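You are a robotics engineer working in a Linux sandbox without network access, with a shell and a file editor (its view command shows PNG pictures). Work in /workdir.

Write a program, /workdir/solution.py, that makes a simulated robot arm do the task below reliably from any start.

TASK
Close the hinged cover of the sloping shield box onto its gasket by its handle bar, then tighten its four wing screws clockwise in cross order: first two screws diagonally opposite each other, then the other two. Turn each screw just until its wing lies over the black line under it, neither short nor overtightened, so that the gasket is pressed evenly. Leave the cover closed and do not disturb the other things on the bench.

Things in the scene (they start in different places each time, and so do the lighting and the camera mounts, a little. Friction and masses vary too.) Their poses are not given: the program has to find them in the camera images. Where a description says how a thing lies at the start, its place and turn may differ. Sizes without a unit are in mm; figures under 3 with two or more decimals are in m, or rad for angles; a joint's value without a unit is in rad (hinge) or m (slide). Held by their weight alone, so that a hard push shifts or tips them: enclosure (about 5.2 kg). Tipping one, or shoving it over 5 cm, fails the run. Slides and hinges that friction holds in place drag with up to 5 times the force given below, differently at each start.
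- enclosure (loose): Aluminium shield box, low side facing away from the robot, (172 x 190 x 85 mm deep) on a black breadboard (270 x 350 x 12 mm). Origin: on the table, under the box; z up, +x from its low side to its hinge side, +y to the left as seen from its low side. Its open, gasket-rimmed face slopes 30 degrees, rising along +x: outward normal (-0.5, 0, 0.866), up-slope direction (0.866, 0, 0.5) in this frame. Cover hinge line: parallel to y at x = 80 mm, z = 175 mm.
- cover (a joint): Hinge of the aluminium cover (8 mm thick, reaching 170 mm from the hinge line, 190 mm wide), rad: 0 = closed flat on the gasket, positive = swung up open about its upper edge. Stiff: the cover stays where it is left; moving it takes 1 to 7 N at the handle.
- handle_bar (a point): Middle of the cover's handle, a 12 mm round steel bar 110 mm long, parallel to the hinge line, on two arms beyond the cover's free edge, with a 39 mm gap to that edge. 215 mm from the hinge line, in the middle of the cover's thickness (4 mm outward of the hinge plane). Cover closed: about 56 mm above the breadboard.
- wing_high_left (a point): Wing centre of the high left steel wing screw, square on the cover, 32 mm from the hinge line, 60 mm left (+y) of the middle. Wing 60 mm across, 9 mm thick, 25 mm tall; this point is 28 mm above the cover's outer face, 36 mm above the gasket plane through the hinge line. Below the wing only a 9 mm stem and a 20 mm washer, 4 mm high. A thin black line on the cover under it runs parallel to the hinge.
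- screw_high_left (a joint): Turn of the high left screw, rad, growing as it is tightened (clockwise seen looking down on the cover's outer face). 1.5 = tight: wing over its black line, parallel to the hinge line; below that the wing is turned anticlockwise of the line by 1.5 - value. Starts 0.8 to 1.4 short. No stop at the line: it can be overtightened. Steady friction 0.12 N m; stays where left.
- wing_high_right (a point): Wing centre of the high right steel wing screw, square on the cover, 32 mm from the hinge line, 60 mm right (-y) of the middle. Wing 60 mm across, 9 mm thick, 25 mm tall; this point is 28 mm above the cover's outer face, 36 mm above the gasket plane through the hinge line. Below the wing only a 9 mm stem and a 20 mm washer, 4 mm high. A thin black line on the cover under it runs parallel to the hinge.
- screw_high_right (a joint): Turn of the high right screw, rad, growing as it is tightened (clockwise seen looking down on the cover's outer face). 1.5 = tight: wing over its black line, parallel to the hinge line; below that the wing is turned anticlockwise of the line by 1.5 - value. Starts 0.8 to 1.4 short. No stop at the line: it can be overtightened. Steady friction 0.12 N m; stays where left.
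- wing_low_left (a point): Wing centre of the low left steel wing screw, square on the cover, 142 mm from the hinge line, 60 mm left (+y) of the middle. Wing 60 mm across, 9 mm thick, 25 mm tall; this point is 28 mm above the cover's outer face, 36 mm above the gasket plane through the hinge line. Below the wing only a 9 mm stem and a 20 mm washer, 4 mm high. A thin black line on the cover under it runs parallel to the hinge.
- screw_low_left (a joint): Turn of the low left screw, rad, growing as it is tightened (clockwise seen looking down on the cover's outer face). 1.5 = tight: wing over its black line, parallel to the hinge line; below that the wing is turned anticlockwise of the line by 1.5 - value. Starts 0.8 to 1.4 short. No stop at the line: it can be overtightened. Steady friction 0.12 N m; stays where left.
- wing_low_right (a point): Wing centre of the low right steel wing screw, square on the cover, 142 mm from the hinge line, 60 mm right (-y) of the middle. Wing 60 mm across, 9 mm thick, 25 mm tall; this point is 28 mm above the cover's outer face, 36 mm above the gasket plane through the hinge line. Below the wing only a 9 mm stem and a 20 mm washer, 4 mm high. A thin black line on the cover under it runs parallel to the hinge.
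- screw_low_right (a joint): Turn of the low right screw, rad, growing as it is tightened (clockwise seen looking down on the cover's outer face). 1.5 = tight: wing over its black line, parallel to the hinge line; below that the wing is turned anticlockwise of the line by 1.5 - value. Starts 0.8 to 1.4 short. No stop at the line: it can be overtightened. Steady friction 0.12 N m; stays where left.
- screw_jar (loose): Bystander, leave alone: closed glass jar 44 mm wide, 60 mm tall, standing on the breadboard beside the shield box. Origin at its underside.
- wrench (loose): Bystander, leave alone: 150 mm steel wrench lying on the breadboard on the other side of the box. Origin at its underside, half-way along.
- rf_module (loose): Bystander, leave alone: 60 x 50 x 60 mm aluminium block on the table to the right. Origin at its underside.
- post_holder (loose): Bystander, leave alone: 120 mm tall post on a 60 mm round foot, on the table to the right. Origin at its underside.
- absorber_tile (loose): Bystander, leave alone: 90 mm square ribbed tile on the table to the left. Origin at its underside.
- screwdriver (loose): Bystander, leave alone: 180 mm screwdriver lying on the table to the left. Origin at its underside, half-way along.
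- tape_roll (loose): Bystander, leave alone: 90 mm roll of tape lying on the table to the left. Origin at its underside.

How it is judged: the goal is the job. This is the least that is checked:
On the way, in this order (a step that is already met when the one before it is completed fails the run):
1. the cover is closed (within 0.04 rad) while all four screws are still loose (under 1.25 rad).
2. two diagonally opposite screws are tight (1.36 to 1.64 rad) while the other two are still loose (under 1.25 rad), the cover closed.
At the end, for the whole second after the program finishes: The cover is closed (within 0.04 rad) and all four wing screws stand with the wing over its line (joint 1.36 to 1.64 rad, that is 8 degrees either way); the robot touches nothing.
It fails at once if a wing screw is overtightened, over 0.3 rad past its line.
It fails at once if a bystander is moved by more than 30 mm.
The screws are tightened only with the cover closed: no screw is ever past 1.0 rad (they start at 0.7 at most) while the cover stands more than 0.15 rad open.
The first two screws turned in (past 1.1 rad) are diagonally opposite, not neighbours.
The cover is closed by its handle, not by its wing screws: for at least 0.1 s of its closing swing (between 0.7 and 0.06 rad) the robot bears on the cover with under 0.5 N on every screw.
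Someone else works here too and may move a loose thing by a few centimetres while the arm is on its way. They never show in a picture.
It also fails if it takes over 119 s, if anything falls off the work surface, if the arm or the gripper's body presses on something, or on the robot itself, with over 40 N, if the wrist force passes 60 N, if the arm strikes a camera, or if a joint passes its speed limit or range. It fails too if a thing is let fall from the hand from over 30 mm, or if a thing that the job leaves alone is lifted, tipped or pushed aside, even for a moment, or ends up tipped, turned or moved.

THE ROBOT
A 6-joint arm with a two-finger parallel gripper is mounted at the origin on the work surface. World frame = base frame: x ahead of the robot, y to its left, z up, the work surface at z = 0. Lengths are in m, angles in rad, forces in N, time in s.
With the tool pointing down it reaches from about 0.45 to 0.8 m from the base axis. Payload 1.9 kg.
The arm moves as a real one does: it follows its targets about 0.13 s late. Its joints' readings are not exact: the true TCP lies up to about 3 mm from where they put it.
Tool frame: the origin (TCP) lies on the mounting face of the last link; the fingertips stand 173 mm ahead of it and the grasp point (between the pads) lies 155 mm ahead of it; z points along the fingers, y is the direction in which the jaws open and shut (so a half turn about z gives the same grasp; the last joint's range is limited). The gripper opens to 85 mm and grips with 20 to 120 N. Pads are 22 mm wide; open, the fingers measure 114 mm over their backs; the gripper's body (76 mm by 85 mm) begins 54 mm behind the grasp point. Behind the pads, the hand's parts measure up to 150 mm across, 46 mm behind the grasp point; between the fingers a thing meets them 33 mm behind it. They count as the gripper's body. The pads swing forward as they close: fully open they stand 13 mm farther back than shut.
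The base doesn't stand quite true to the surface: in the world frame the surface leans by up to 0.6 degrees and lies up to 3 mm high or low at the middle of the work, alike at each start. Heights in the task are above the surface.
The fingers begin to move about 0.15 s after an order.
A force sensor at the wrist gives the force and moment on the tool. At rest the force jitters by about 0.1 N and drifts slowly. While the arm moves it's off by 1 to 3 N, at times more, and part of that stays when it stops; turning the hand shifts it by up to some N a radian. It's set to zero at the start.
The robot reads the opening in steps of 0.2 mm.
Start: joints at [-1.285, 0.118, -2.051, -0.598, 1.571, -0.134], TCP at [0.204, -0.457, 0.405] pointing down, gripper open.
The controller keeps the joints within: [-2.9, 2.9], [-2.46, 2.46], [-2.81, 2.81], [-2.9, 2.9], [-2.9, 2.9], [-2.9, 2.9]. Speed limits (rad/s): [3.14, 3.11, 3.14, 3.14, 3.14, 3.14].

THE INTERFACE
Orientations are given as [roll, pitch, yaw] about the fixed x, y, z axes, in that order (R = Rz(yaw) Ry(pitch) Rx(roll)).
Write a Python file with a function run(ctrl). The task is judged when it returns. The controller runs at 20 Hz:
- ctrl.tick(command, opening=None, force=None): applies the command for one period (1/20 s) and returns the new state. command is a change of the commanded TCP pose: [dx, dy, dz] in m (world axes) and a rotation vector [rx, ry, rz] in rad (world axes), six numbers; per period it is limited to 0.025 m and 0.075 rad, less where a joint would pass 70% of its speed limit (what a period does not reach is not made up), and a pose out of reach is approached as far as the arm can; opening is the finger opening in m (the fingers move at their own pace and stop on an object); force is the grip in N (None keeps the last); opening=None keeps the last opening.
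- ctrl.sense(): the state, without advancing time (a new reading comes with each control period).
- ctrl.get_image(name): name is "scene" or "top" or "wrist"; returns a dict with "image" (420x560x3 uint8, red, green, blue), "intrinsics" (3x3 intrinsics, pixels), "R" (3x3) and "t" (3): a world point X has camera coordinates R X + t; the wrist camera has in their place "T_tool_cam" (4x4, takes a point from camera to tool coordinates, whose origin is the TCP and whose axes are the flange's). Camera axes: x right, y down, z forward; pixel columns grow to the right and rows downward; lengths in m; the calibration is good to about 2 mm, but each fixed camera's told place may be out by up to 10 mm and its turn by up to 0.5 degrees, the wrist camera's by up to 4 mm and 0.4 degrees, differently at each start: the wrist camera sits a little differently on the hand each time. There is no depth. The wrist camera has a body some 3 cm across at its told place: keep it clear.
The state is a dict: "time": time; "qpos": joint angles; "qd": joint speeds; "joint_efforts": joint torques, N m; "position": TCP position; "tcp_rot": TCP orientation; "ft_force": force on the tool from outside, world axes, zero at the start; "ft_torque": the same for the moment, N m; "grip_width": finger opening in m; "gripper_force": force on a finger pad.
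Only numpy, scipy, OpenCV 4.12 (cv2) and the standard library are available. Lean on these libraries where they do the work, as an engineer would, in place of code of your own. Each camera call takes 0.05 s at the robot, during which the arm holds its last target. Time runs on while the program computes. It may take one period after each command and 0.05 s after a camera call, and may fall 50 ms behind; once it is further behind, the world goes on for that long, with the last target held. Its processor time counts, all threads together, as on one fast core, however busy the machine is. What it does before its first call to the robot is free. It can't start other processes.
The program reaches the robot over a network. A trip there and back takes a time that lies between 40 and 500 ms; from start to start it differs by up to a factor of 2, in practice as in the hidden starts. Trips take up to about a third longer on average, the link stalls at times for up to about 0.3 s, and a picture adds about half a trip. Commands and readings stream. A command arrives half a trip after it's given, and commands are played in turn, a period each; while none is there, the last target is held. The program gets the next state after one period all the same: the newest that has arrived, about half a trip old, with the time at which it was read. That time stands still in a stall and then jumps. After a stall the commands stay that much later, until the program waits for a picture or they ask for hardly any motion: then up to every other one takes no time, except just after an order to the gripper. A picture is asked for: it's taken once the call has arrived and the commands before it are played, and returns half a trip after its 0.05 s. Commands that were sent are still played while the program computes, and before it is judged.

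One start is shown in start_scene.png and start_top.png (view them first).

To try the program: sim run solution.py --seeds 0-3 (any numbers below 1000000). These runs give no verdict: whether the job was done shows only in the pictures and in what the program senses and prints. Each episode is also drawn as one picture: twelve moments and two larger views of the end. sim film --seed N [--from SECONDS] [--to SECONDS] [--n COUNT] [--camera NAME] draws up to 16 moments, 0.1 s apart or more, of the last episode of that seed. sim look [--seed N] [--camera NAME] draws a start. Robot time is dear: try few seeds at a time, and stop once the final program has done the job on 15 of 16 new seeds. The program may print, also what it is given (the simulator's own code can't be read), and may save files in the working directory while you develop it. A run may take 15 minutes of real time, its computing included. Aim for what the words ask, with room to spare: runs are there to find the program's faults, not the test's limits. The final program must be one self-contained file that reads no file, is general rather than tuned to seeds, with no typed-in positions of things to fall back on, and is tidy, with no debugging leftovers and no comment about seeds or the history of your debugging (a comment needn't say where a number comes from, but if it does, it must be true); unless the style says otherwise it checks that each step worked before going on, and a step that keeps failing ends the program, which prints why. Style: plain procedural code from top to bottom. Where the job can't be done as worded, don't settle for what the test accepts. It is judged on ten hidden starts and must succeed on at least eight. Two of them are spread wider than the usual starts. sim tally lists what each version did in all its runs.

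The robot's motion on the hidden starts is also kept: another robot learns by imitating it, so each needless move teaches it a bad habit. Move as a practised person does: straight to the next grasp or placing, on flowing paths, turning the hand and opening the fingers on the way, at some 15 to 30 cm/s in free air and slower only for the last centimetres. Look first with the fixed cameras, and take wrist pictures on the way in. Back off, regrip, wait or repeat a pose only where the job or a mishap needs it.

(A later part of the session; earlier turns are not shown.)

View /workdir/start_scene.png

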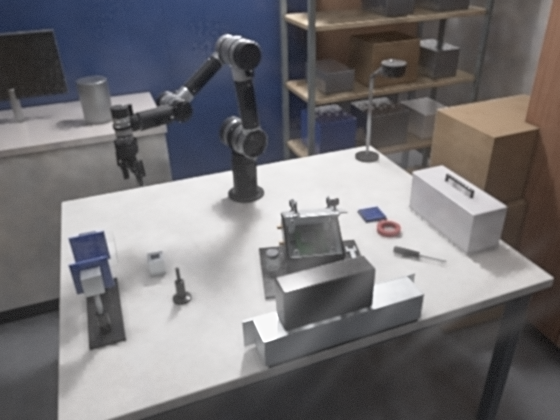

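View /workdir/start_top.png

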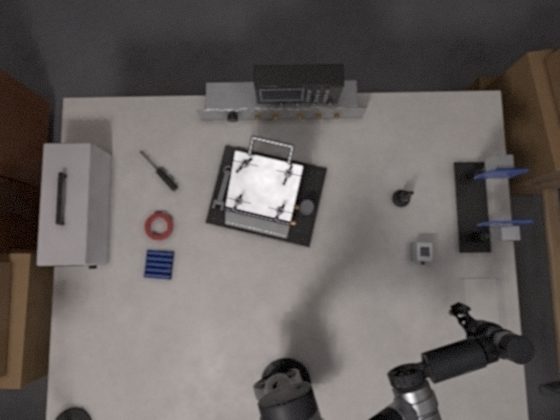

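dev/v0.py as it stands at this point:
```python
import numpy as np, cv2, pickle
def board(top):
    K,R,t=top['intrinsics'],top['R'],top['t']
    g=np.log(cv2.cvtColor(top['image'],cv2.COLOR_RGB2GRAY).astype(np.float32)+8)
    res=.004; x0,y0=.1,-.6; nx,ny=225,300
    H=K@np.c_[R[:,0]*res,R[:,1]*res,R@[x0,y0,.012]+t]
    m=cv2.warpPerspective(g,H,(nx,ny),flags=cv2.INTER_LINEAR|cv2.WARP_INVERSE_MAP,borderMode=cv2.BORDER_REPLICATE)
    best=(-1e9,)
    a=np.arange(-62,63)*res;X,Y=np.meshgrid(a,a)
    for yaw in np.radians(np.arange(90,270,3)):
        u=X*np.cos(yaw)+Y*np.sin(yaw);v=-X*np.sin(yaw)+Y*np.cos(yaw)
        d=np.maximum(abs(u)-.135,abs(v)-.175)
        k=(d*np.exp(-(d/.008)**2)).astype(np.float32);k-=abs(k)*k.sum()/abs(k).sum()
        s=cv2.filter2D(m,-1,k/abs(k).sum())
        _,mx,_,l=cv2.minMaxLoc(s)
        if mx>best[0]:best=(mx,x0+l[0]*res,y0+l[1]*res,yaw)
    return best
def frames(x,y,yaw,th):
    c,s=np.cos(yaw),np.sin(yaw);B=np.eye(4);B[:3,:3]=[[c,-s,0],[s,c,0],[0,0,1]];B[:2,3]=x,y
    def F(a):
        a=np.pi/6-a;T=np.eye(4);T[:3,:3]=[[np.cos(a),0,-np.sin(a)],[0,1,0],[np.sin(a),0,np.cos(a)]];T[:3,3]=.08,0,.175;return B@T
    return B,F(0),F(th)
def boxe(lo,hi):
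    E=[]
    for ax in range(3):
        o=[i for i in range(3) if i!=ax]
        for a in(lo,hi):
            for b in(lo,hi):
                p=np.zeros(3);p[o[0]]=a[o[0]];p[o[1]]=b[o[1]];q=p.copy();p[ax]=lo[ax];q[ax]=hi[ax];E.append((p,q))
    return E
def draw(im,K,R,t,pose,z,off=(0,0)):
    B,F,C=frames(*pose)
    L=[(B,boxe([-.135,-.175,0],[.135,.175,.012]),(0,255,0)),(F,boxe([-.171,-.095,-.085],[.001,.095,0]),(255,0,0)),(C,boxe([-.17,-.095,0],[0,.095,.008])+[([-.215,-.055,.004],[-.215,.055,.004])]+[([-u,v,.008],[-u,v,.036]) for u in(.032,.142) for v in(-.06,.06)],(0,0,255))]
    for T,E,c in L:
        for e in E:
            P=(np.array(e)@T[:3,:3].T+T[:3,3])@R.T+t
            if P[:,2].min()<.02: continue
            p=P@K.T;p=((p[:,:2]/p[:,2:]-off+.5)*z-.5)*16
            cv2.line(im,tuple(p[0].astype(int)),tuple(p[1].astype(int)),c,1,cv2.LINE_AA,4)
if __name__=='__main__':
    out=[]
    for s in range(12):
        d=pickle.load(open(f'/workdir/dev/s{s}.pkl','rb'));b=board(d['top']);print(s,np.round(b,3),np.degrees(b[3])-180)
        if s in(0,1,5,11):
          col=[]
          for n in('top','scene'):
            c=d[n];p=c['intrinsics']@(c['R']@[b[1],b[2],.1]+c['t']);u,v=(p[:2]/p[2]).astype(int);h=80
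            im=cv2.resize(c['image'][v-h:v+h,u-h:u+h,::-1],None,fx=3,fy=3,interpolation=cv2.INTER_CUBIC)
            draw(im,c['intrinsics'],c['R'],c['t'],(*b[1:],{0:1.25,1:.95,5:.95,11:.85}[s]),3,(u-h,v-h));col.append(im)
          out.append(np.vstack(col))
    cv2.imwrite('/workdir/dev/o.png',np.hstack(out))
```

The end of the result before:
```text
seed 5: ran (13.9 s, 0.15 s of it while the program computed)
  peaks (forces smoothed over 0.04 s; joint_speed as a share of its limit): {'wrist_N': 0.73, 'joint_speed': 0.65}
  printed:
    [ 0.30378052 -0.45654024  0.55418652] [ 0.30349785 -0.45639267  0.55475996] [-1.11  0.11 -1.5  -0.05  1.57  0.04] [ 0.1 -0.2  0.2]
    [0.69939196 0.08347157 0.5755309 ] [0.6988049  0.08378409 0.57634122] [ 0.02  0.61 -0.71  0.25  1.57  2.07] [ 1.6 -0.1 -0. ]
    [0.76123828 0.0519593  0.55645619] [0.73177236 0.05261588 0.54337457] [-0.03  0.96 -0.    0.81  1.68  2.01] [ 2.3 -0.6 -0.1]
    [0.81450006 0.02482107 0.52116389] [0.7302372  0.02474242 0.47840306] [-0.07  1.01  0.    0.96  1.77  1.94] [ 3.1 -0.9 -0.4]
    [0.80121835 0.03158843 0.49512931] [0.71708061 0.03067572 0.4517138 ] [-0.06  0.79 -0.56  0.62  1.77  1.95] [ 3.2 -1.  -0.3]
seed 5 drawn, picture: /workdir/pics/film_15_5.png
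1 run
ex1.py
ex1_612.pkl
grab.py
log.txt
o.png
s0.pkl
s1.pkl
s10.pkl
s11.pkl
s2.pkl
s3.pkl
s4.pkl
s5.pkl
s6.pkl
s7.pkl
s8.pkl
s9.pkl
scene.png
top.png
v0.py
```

```bash
cd /workdir; cat > dev/kin.py <<'E'
import pickle,numpy as np,cv2
from scipy.spatial.transform import Rotation as Ro
from scipy.optimize import least_squares
b,log,pics=pickle.load(open('dev/ex1_612.pkl','rb'))
Q=np.array([s['qpos'] for s in log]);P=np.array([s['position'] for s in log]);R=Ro.from_euler('xyz',[s['tcp_rot'] for s in log])
import itertools
best=[]
for ax in itertools.product('xyz',repeat=2):
  for sg in itertools.product((1,-1),repeat=5):
    axes='zyyy'+''.join(ax);r=Ro.identity(len(Q))
    for i,(a,s) in enumerate(zip(axes,(1,)+sg)): r=r*Ro.from_euler(a,s*Q[:,i:i+1])
    E=r.inv()*R;best.append(((E*E.mean().inv()).magnitude().max(),axes,sg,E.mean().as_matrix().round(3)))
best.sort(key=lambda x:x[0]);print(best[:2])
_,axes,sg,_=best[0];r=Ro.identity(len(Q));A=[np.tile(np.eye(3)[:,2:],(len(Q),1,1))]
for i,(a,s) in enumerate(zip(axes,(1,)+sg)): r=r*Ro.from_euler(a,s*Q[:,i:i+1]);A.append(r.as_matrix())
A=np.concatenate(A,2).reshape(-1,19);x=np.linalg.lstsq(A,P.ravel(),rcond=1e-5)[0];print(x[0],x[1:].reshape(6,3).round(4),abs(A@x-P.ravel()).max())
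cv2.imwrite('dev/o.png',np.vstack([np.hstack([pics[i][0]['image'][...,::-1] for i in r]) for r in((1,2),(3,4))]))
E
python3 dev/kin.py
```

View /workdir/dev/o.png

View /workdir/pics/film_15_5.png

```text
[(np.float64(5.4542354453198114e-15), 'zyyyzy', (1, -1, 1, 1, -1), array([[ 0., -1., -0.],
       [ 0.,  0., -1.],
       [ 1.,  0.,  0.]])), (np.float64(0.2031422750532498), 'zyyyxx', (1, -1, 1, 1, 1), array([[ 0.053, -0.025,  0.998],
       [ 0.997,  0.059, -0.051],
       [-0.058,  0.998,  0.028]]))]
0.1317900000000001 [[-0.      0.0167  0.1318]
 [-0.      0.0167  0.3571]
 [-0.      0.0167  0.2901]
 [-0.      0.0167  0.1069]
 [ 0.     -0.0251  0.1069]
 [-0.     -0.0251 -0.    ]] 8.881784197001252e-16
```

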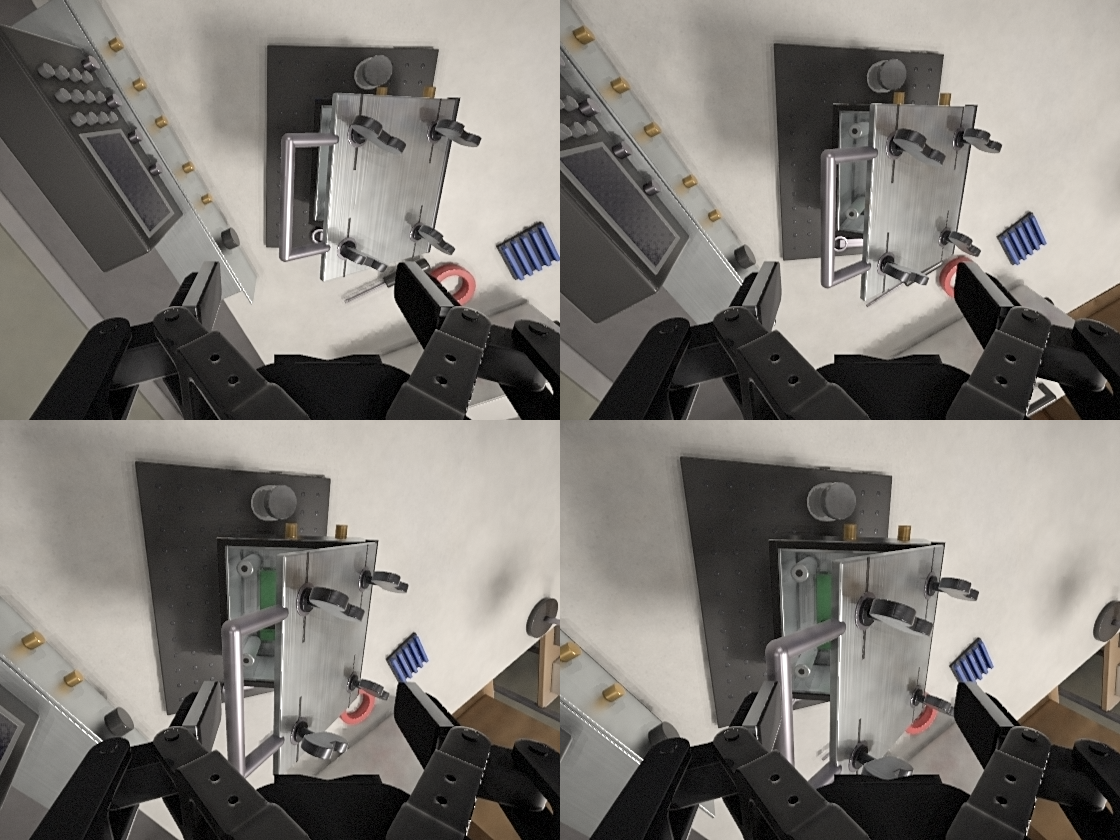

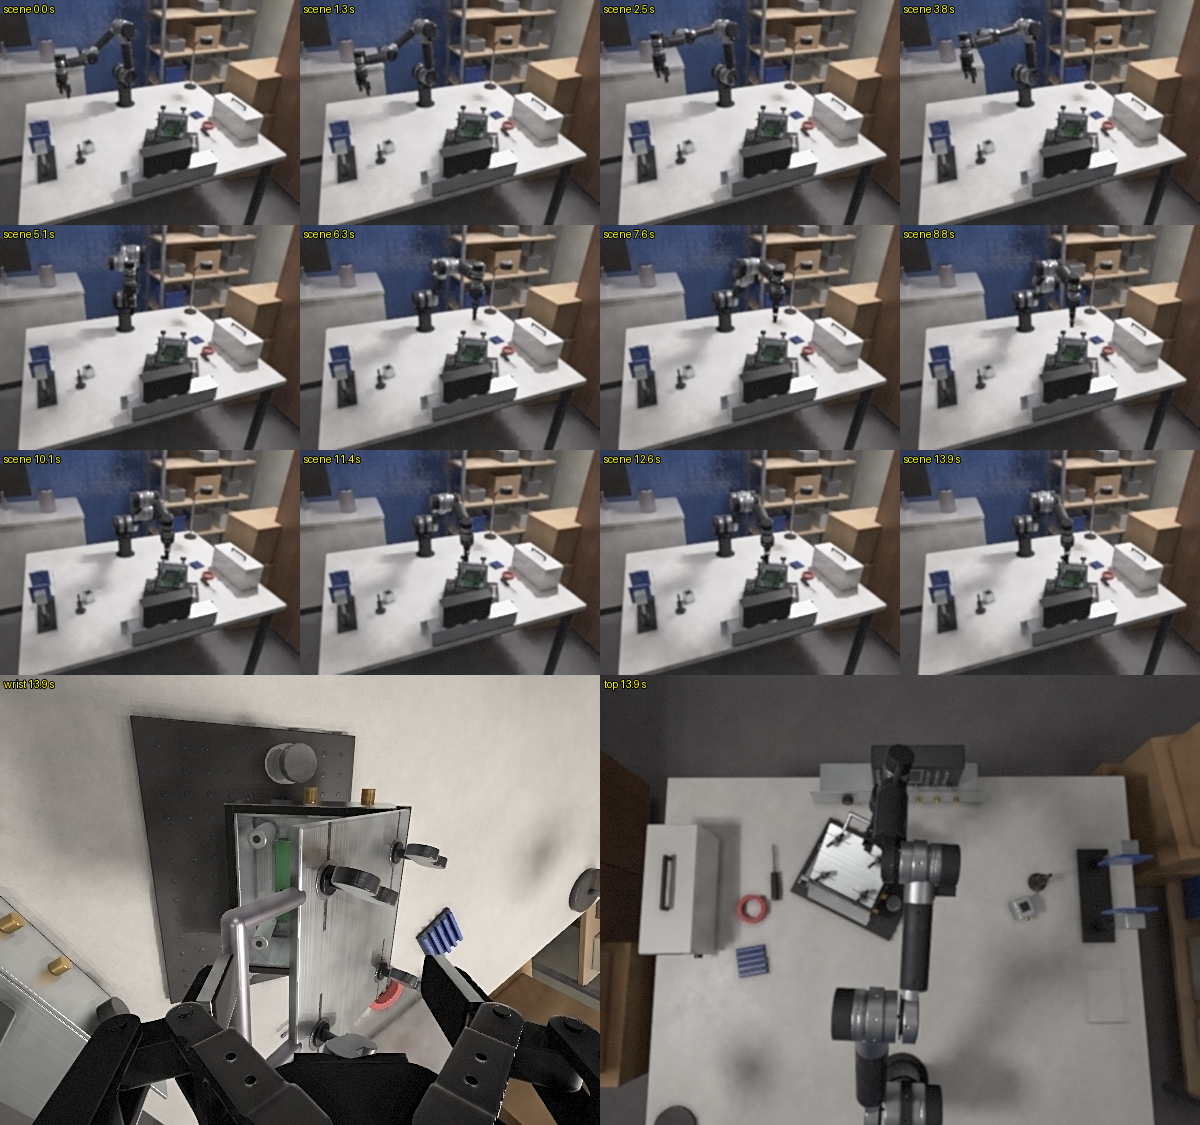

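```bash
cd /workdir; python3 - <<'E'
import pickle,cv2,numpy as np
b,log,pics=pickle.load(open('dev/ex1_612.pkl','rb'))
a=cv2.resize(pics[4][0]['image'][100:380,180:420,::-1],None,fx=4,fy=4,interpolation=cv2.INTER_CUBIC)
c=cv2.resize(pics[1][0]['image'][30:310,250:490,::-1],None,fx=4,fy=4,interpolation=cv2.INTER_CUBIC)
cv2.imwrite('dev/o.png',np.hstack([a,c]))
E
for s in 1 2 3 4 5 6 7 8; do sim look --seed $s --camera wrist; done
python3 - <<'E'
import cv2,numpy as np
ims=[cv2.imread(f'/workdir/pics/look_{i}.png') for i in range(5,30) if cv2.haveImageReader(f'/workdir/pics/look_{i}.png')]
print(len(ims),ims[0].shape)
cv2.imwrite('/workdir/dev/o2.png',np.vstack([np.hstack(ims[i*3:i*3+3]) for i in range(3)]))
E
```

View /workdir/dev/o.png

View /workdir/dev/o2.png

```text
picture: /workdir/pics/look_6.png
picture: /workdir/pics/look_7.png
picture: /workdir/pics/look_8.png
picture: /workdir/pics/look_9.png
picture: /workdir/pics/look_10.png
picture: /workdir/pics/look_11.png
picture: /workdir/pics/look_12.png
picture: /workdir/pics/look_13.png
9 (420, 560, 3)
[ WARN:0@0.070] global loadsave.cpp:275 findDecoder imread_('/workdir/pics/look_14.png'): can't open/read file: check file path/integrity
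[ WARN:0@0.070] global loadsave.cpp:275 findDecoder imread_('/workdir/pics/look_15.png'): can't open/read file: check file path/integrity
[ WARN:0@0.070] global loadsave.cpp:275 findDecoder imread_('/workdir/pics/look_16.png'): can't open/read file: check file path/integrity
[ WARN:0@0.070] global loadsave.cpp:275 findDecoder imread_('/workdir/pics/look_17.png'): can't open/read file: check file path/integrity
[ WARN:0@0.070] global loadsave.cpp:275 findDecoder imread_('/workdir/pics/look_18.png'): can't open/read file: check file path/integrity
[ WARN:0@0.070] global loadsave.cpp:275 findDecoder imread_('/workdir/pics/look_19.png'): can't open/read file: check file path/integrity
[ WARN:0@0.070] global loadsave.cpp:275 findDecoder imread_('/workdir/pics/look_20.png'): can't open/read file: check file path/integrity
[ WARN:0@0.070] global loadsave.cpp:275 findDecoder imread_('/workdir/pics/look_21.png'): can't open/read file: check file path/integrity
[ WARN:0@0.070] global loadsave.cpp:275 findDecoder imread_('/workdir/pics/look_22.png'): can't open/read file: check file path/integrity
[ WARN:0@0.070] global loadsave.cpp:275 findDecoder imread_('/workdir/pics/look_23.png'): can't open/read file: check file path/integrity
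[ WARN:0@0.070] global loadsave.cpp:275 findDecoder imread_('/workdir/pics/look_24.png'): can't open/read file: check file path/integrity
[ WARN:0@0.070] global loadsave.cpp:275 findDecoder imread_('/workdir/pics/look_25.png'): can't open/read file: check file path/integrity
[ WARN:0@0.070] global loadsave.cpp:275 findDecoder imread_('/workdir/pics/look_26.png'): can't open/read file: check file path/integrity
[ WARN:0@0.070] global loadsave.cpp:275 findDecoder imread_('/workdir/pics/look_27.png'): can't open/read file: check file path/integrity
[ WARN:0@0.070] global loadsave.cpp:275 findDecoder imread_('/workdir/pics/look_28.png'): can't open/read file: check file path/integrity
[ WARN:0@0.070] global loadsave.cpp:275 findDecoder imread_('/workdir/pics/look_29.png'): can't open/read file: check file path/integrity
```

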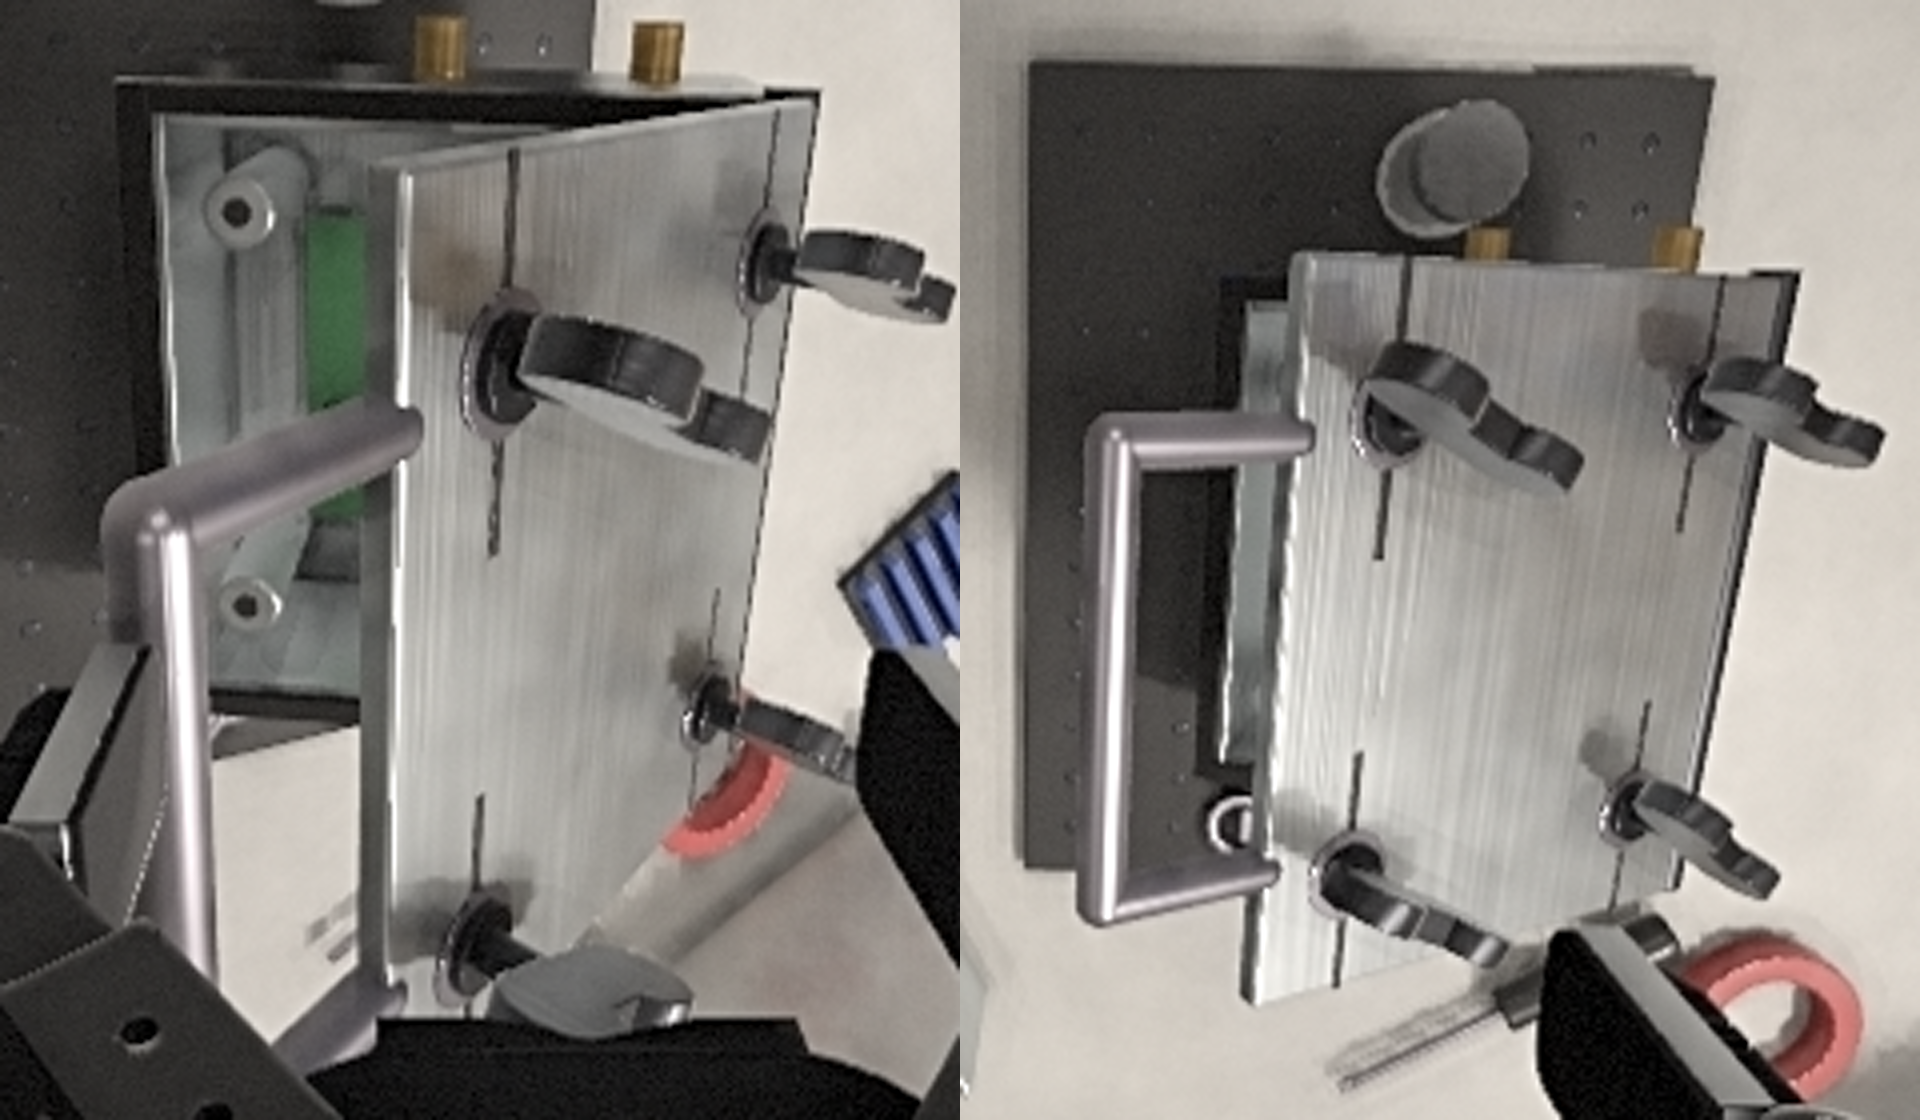

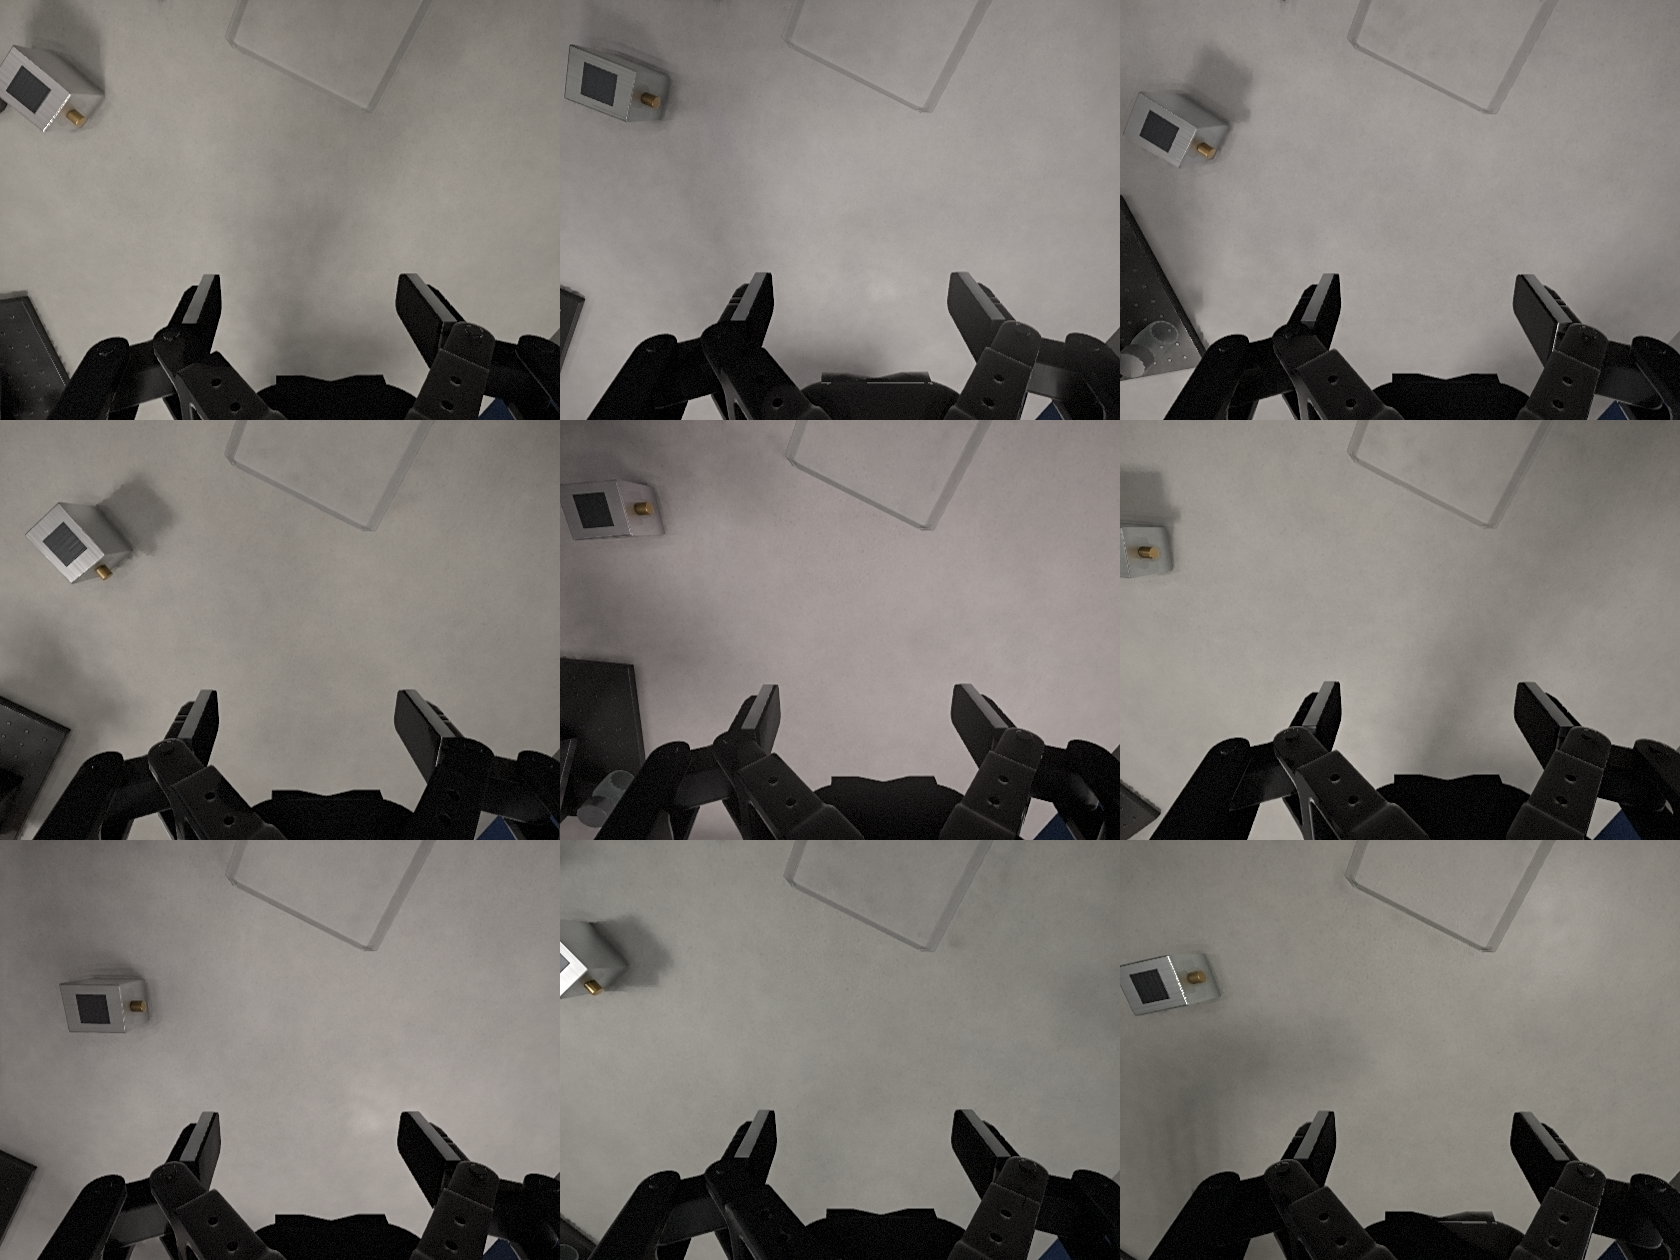

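```bash
cd /workdir; cat > dev/vis.py <<'E'
import cv2
import numpy as np
from scipy.spatial.transform import Rotation

# The enclosure. Its state is [x, y, z, roll, pitch, yaw, cover angle].
# Cover frame: origin on the hinge line, x up the slope, y left, z outward.
BOARD_HALF = np.array([0.135, 0.175])
BOARD_TOP = 0.012
HINGE = np.array([0.080, 0.0, 0.175])
SLOPE = np.pi / 6
COVER_LO = np.array([-0.170, -0.095, 0.0])
COVER_HI = np.array([0.0, 0.095, 0.008])
BODY_LO = np.array([-0.171, -0.095, -0.085])
BODY_HI = np.array([0.001, 0.095, 0.0])
BAR = np.array([-0.215, 0.0, 0.004])
WINGS = {"low left": np.array([-0.142, 0.06, 0.036]), "high right": np.array([-0.032, -0.06, 0.036]),
         "low right": np.array([-0.142, -0.06, 0.036]), "high left": np.array([-0.032, 0.06, 0.036])}
WING_HALF = np.array([0.0045, 0.030, 0.0125])
STEP, BRIGHTER, DARK_LINE = 0, 1, 2
X, Y, Z = np.eye(3)
GASKET=[-.162,-.008,.087]
ARM=[.055,.005]
PAD=[.011,.160,.0065,0]

def frame(position=(0, 0, 0), rotvec=(0, 0, 0)):
    T = np.eye(4)
    T[:3, :3] = cv2.Rodrigues(np.array(rotvec, float))[0]
    T[:3, 3] = position
    return T

def apply(T, points):
    return points @ T[:3, :3].T + T[:3, 3]

def box_frames(box):
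    board = frame(box[:3], (box[3], box[4], 0)) @ frame(rotvec=Z * box[5])
    return np.array([board, board @ frame(HINGE, -Y * SLOPE), board @ frame(HINGE, Y * (box[6] - SLOPE))])

def make_view(image, K, camera, opening=None):
    grey = np.log(cv2.cvtColor(image, cv2.COLOR_RGB2GRAY).astype(np.float32) + 20)
    free = np.zeros(grey.shape, np.uint8)
    free[4:-4, 4:-4] = 1
    if opening is not None:
        free[312:] = 0
        for side in (-1, 1):
            cols = 306 + side * (opening / 2 * 2100 + np.array([-14, 32, 110, -14]))
            cv2.fillConvexPoly(free, np.c_[cols, [238, 238, 312, 312]].astype(np.int32), 0)
    return {"grey": cv2.GaussianBlur(grey, (0, 0), 0.8), "free": free, "K": K, "camera": camera}

def project(view, points):
    p = apply(np.linalg.inv(view["camera"]), points) @ view["K"].T
    return p[..., :2] / np.maximum(p[..., 2:], 1e-3)

def sample(image, pixels):
    pixels = np.clip(pixels, -1e4, 1e4).astype(np.float32)
    return cv2.remap(image, pixels, None, cv2.INTER_LINEAR, borderMode=cv2.BORDER_REPLICATE)

def edge(body, a, b, kind=STEP, bright=(0, 0, 0), spacing=0.004):
    """Rows of [point, direction, bright side, kind, body] along a straight edge."""
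    a, b = np.array(a, float), np.array(b, float)
    length = np.linalg.norm(b - a)
    n = max(int(length / spacing), 2)
    rows = np.empty((n, 11))
    rows[:, :3] = a + (np.arange(n)[:, None] + 0.5) / n * (b - a)
    rows[:, 3:] = *((b - a) / length), *bright, kind, body
    return rows

def hidden(points, eye, T, lo, hi):
    inverse = np.linalg.inv(T)
    p = apply(inverse, points)
    ray = apply(inverse, eye) - p + 1e-9
    a, b = (lo - p) / ray, (hi - p) / ray
    return np.maximum(np.minimum(a, b).max(1), 0) < np.maximum(a, b).min(1)

def placed(rows, frames):
    T = frames[rows[:, 10].astype(int)]
    vectors = rows[:, :9].reshape(-1, 3, 3) @ T[:, :3, :3].transpose(0, 2, 1)
    return vectors[:, 0] + T[:, :3, 3], vectors[:, 1], vectors[:, 2]

def wing_frame(cover, name, short):
    return cover @ frame(WINGS[name], Z * short)

def box_edges(box, eye, shorts=None):
    frames = box_frames(box)
    over_board, over_cover = apply(np.linalg.inv(frames[0]), eye), apply(np.linalg.inv(frames[2]), eye)
    rows = []
    for s in (-1, 1):
        for across, along, i in ((X, Y, 0), (Y, X, 1)):
            middle = s * across * BOARD_HALF[i] + Z * BOARD_TOP * (s * over_board[i] < BOARD_HALF[i])
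            rows.append(edge(0, middle - along * BOARD_HALF[1 - i], middle + along * BOARD_HALF[1 - i], BRIGHTER, s * across, 0.008))
        rows.append(edge(1, (GASKET[0], s * GASKET[2], 0), (GASKET[1], s * GASKET[2], 0), BRIGHTER, -s * Y, 0.006))
        for z in (0, COVER_HI[2]):
            rows.append(edge(2, (COVER_LO[0], s * COVER_HI[1], z), (COVER_HI[0], s * COVER_HI[1], z)))
        for a, b, radius in ((BAR - 0.05 * Y, BAR + 0.05 * Y, 0.006),
                             *((BAR + (0.008, y, 0), BAR + (0.044, y, 0), ARM[1]) for y in (-ARM[0], ARM[0]))):
            side = np.cross(b - a, over_cover - a)
            side *= s * radius / np.linalg.norm(side)
            rows.append(edge(2, a + side, b + side, spacing=0.003))
        for wing in WINGS.values():
            foot = np.array([wing[0], wing[1], COVER_HI[2]])
            rows.append(edge(2, foot + s * 0.015 * Y, foot + s * 0.034 * Y, DARK_LINE, spacing=0.002))
    rows.append(edge(1, (GASKET[0], -GASKET[2], 0), (GASKET[0], GASKET[2], 0), BRIGHTER, X, 0.006))
    for x, z in ((COVER_LO[0], 0), (COVER_LO[0], COVER_HI[2]), (COVER_HI[0], COVER_HI[2])):
        rows.append(edge(2, (x, COVER_LO[1], z), (x, COVER_HI[1], z)))
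    rows = np.vstack(rows)
    points = placed(rows, frames)[0]
    blocked = hidden(points, eye, frames[2], COVER_LO + 5e-4, COVER_HI - 5e-4)
    blocked |= hidden(points, eye, frames[1], BODY_LO + 1e-3, BODY_HI - 1e-3)
    for name, short in (shorts or {}).items():
        blocked |= hidden(points, eye, wing_frame(frames[2], name, short), -WING_HALF - 0.001, WING_HALF + 0.001)
    return rows[~blocked]

def responses(view, rows, frames, reach):
    """Edge strength at whole-pixel offsets across each visible model edge."""
    points, along, bright = placed(rows, frames)
    pixels = project(view, points)
    keep = sample(view["free"], pixels[None])[0] > 0
    rows, points, pixels = rows[keep], points[keep], pixels[keep]
    tangent = project(view, points + 1e-3 * along[keep]) - pixels
    tangent /= np.linalg.norm(tangent, axis=1, keepdims=True) + 1e-9
    normal = tangent[:, ::-1] * (1, -1)
    normal[np.sum(normal * (project(view, points + 1e-3 * bright[keep]) - pixels), 1) < 0] *= -1
    grid = pixels[:, None] + np.arange(-reach - 2, reach + 3)[:, None] * normal[:, None]
    profile = sum(sample(view["grey"], grid + k * tangent[:, None]) for k in (-1.5, 0, 1.5)) / 3
    slope = profile[:, 3:-1] - profile[:, 1:-3]
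    valley = (profile[:, 4:] + profile[:, :-4]) / 2 - profile[:, 2:-2] - abs(profile[:, 4:] - profile[:, :-4]) / 4
    kind = rows[:, 9:10]
    strength = np.maximum(np.where(kind == STEP, abs(slope), np.where(kind == BRIGHTER, slope, valley)), 0)
    return rows, pixels, normal, strength

def fit_edges(view, edges_of, frames_of, state, prior, sigma, reaches):
    """Robust Gauss-Newton fit of a model's edges; returns the state and the share of edges met."""
    state = np.array(state, float)
    for reach in reaches:
        rows, pixels, normal, strength = responses(view, edges_of(state), frames_of(state), reach + 1)
        left, mid, right = strength[:, :-2], strength[:, 1:-1], strength[:, 2:]
        offsets = np.arange(-reach, reach + 1)
        merit = ((mid >= left) & (mid > right)) * mid / (mid + 0.15) * np.exp(-(offsets / reach) ** 2)
        pick = np.arange(len(rows)), merit.argmax(1)
        found = offsets[pick[1]] + np.clip((right - left)[pick] / (2 * (2 * mid - left - right)[pick] + 1e-6), -0.5, 0.5)
        weight = (merit[pick] > 0) * mid[pick] ** 2 / (mid[pick] ** 2 + 0.08 ** 2)
        J = np.stack([np.sum((project(view, placed(rows, frames_of(state + 1e-5 * e))[0]) - pixels) * normal, 1) / 1e-5
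                      for e in np.eye(len(state))], 1)
        step = np.zeros(len(state))
        for scale in np.geomspace(reach, max(reach / 5, 0.6), 5):
            w = weight / (1 + ((found - J @ step) / scale) ** 2) ** 2 / 4
            step = np.linalg.solve(J.T * w @ J + np.diag(sigma ** -2.0), J.T * w @ found + (prior - state) / sigma ** 2)
        state += step
    res=found - J @ step
    view['dbg']=(rows,pixels,normal,found,weight,res)
    return state, np.mean((weight > 0.3) & (abs(res) < 1.0))

def find_board(view, centre, span, yaws):
    """Dark rectangle of the breadboard's size: the most outward gradient across its outline."""
    cell = 0.003
    axis = np.arange(-span - 0.23, span + 0.23, cell)
    gx, gy = np.meshgrid(centre[0] + axis, centre[1] + axis)
    pixels = project(view, np.dstack([gx, gy, np.full_like(gx, BOARD_TOP)]))
    plan = cv2.GaussianBlur(sample(view["grey"], pixels), (0, 0), 1.2)
    dy, dx = np.gradient(plan)
    gain = cv2.erode(sample(view["free"], pixels), np.ones((3, 3))) / (np.hypot(dx, dy) + 0.08)
    flux = np.gradient(dx * gain, axis=1) + np.gradient(dy * gain, axis=0)
    size = tuple(int(round(h / cell)) * 2 + 1 for h in BOARD_HALF - cell / 2)
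    middle, best = (len(axis) - 1) / 2, (-np.inf,)
    inside = (np.hypot(*np.meshgrid(axis - axis.mean(), axis - axis.mean())) < span).astype(np.uint8)
    for yaw in yaws:
        M = cv2.getRotationMatrix2D((middle, middle), np.degrees(yaw), 1)
        total = cv2.boxFilter(cv2.warpAffine(flux, M, flux.shape), -1, size, normalize=False)
        _, score, _, spot = cv2.minMaxLoc(total, inside)
        if score > best[0]:
            best = score, *(np.array(centre[:2]) + axis[0] + cell * cv2.invertAffineTransform(M) @ (*spot, 1)), yaw
    return np.array(best[1:]), best[0] / (2 * sum(size))

def cover_scores(view, box, angles):
    rows = box_edges(np.r_[box[:6], np.mean(angles)], view["camera"][:3, 3])
    rows = rows[rows[:, 10] == 2]
    scores = []
    for angle in angles:
        s = responses(view, rows, box_frames(np.r_[box[:6], angle]), 1)[3].max(1)
        scores.append(np.sum(s / (s + 0.15)) / (len(s)+50))
    return np.array(scores)
E
cat > dev/t1.py <<'E'
import sys,pickle,time;sys.path.insert(0,'dev')
from vis import *
def tool(s):
    T=np.eye(4);T[:3,:3]=Rotation.from_euler('xyz',s['tcp_rot']).as_matrix();T[:3,3]=s['position'];return T
def show(img,view,z=2):
    im=cv2.resize(img[...,::-1],None,fx=z,fy=z,interpolation=cv2.INTER_CUBIC)
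    rows,pixels,normal,found,weight,res=view['dbg']
    for p,w,r in zip(pixels,weight,res): cv2.circle(im,tuple((((p+.5)*z-.5)*16).astype(int)),20,(0,255,0) if w>.3 and abs(r)<1 else (0,0,255),-1,cv2.LINE_AA,4)
    return im
if __name__=='__main__':
  np.set_printoptions(precision=4,suppress=True,linewidth=170)
  for s in range(12):
    d=pickle.load(open(f'dev/s{s}.pkl','rb'))['top'];T=np.eye(4);T[:3,:3]=d['R'];T[:3,3]=d['t']
    v=make_view(d['image'],d['intrinsics'],np.linalg.inv(T));t=time.time()
    print(s,find_board(v,(.58,0),.38,np.radians(np.arange(60,240,2))),time.time()-t)
  b,log,pics=pickle.load(open('dev/ex1_612.pkl','rb'));out=[]
  for im,s in pics[1:]:
    v=make_view(im['image'],im['intrinsics'],tool(s)@im['T_tool_cam'],.085);t=time.time()
    p,sc=find_board(v,b[1:3],.08,b[3]+np.radians(np.arange(-20,21,1)))
    box=np.array([p[0],p[1],0,0,0,p[2],1.]);A=np.arange(.5,1.7,.015);S=cover_scores(v,box,A);box[6]=A[S.argmax()];print(box,sc,S.max(),np.sort(S)[-10],time.time()-t)
    box,q=fit_edges(v,lambda b:box_edges(b,v['camera'][:3,3]),box_frames,box,box,np.array([.02,.02,.004,.01,.01,.1,.2]),(8,6,4,3,2,2))
    print(box,q,apply(box_frames(box)[2],BAR),time.time()-t);out.append(show(im['image'],v,3)[:1000,400:1400])
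  cv2.imwrite('dev/o.png',np.hstack([out[0],out[3]]))
E
python3 dev/t1.py
```

View /workdir/dev/o.png

```text
0 (array([0.5363, 0.057 , 2.1642]), 0.5087192128005537) 0.11360907554626465
1 (array([0.6052, 0.0302, 3.0718]), 0.44557393638833054) 0.09844374656677246
2 (array([ 0.5876, -0.0704,  2.234 ]), 0.6622109274262363) 0.10734105110168457
3 (array([ 0.5595, -0.0104,  3.002 ]), 0.5701172467574332) 0.10008001327514648
4 (array([ 0.5368, -0.0652,  1.885 ]), 0.551924214779752) 0.10233354568481445
5 (array([0.609 , 0.1257, 2.6529]), 0.6318718623189092) 0.09570598602294922
6 (array([0.5946, 0.0453, 3.002 ]), 0.5906477252256523) 0.10286164283752441
7 (array([0.5537, 0.1687, 2.6529]), 0.5361342198640398) 0.10508847236633301
8 (array([0.5929, 0.2192, 2.6878]), 0.5726036516208093) 0.09580826759338379
9 (array([ 0.6086, -0.0088,  2.6878]), 0.6359785505868856) 0.10659027099609375
10 (array([ 0.5392, -0.1355,  2.1293]), 0.5827733012079035) 0.10949254035949707
11 (array([ 0.5576, -0.0301,  1.7802]), 0.5490436739134557) 0.09593963623046875
[0.6136 0.1256 0.     0.     0.     2.6529 1.07  ] 0.39872538001791946 0.46410966 0.34060663 0.06876921653747559
[ 0.6112  0.1291  0.0047 -0.0026 -0.0135  2.6515  0.9923] 0.604355716878403 [0.7045 0.0781 0.2818] 0.09477591514587402
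[0.6136 0.1255 0.     0.     0.     2.6354 1.055 ] 0.3899437987688676 0.4878486 0.36614618 0.06228470802307129
[ 0.6103  0.1278  0.0026 -0.0085 -0.0166  2.6506  0.9819] 0.6649122807017543 [0.7037 0.0778 0.2784] 0.08789324760437012
[0.6122 0.1229 0.     0.     0.     2.6354 1.055 ] 0.3836508445369387 0.44578302 0.38567585 0.06554365158081055
[ 0.6103  0.126   0.0029 -0.0054 -0.0114  2.65    0.9986] 0.5907172995780591 [0.7035 0.0759 0.2812] 0.08872795104980469
[0.6122 0.1229 0.     0.     0.     2.6354 1.055 ] 0.38888490547254245 0.42292508 0.3495246 0.061533212661743164
[ 0.6108  0.1257  0.0034 -0.0037 -0.0104  2.6487  1.0057] 0.5934579439252337 [0.7036 0.0754 0.2828] 0.08617186546325684
```

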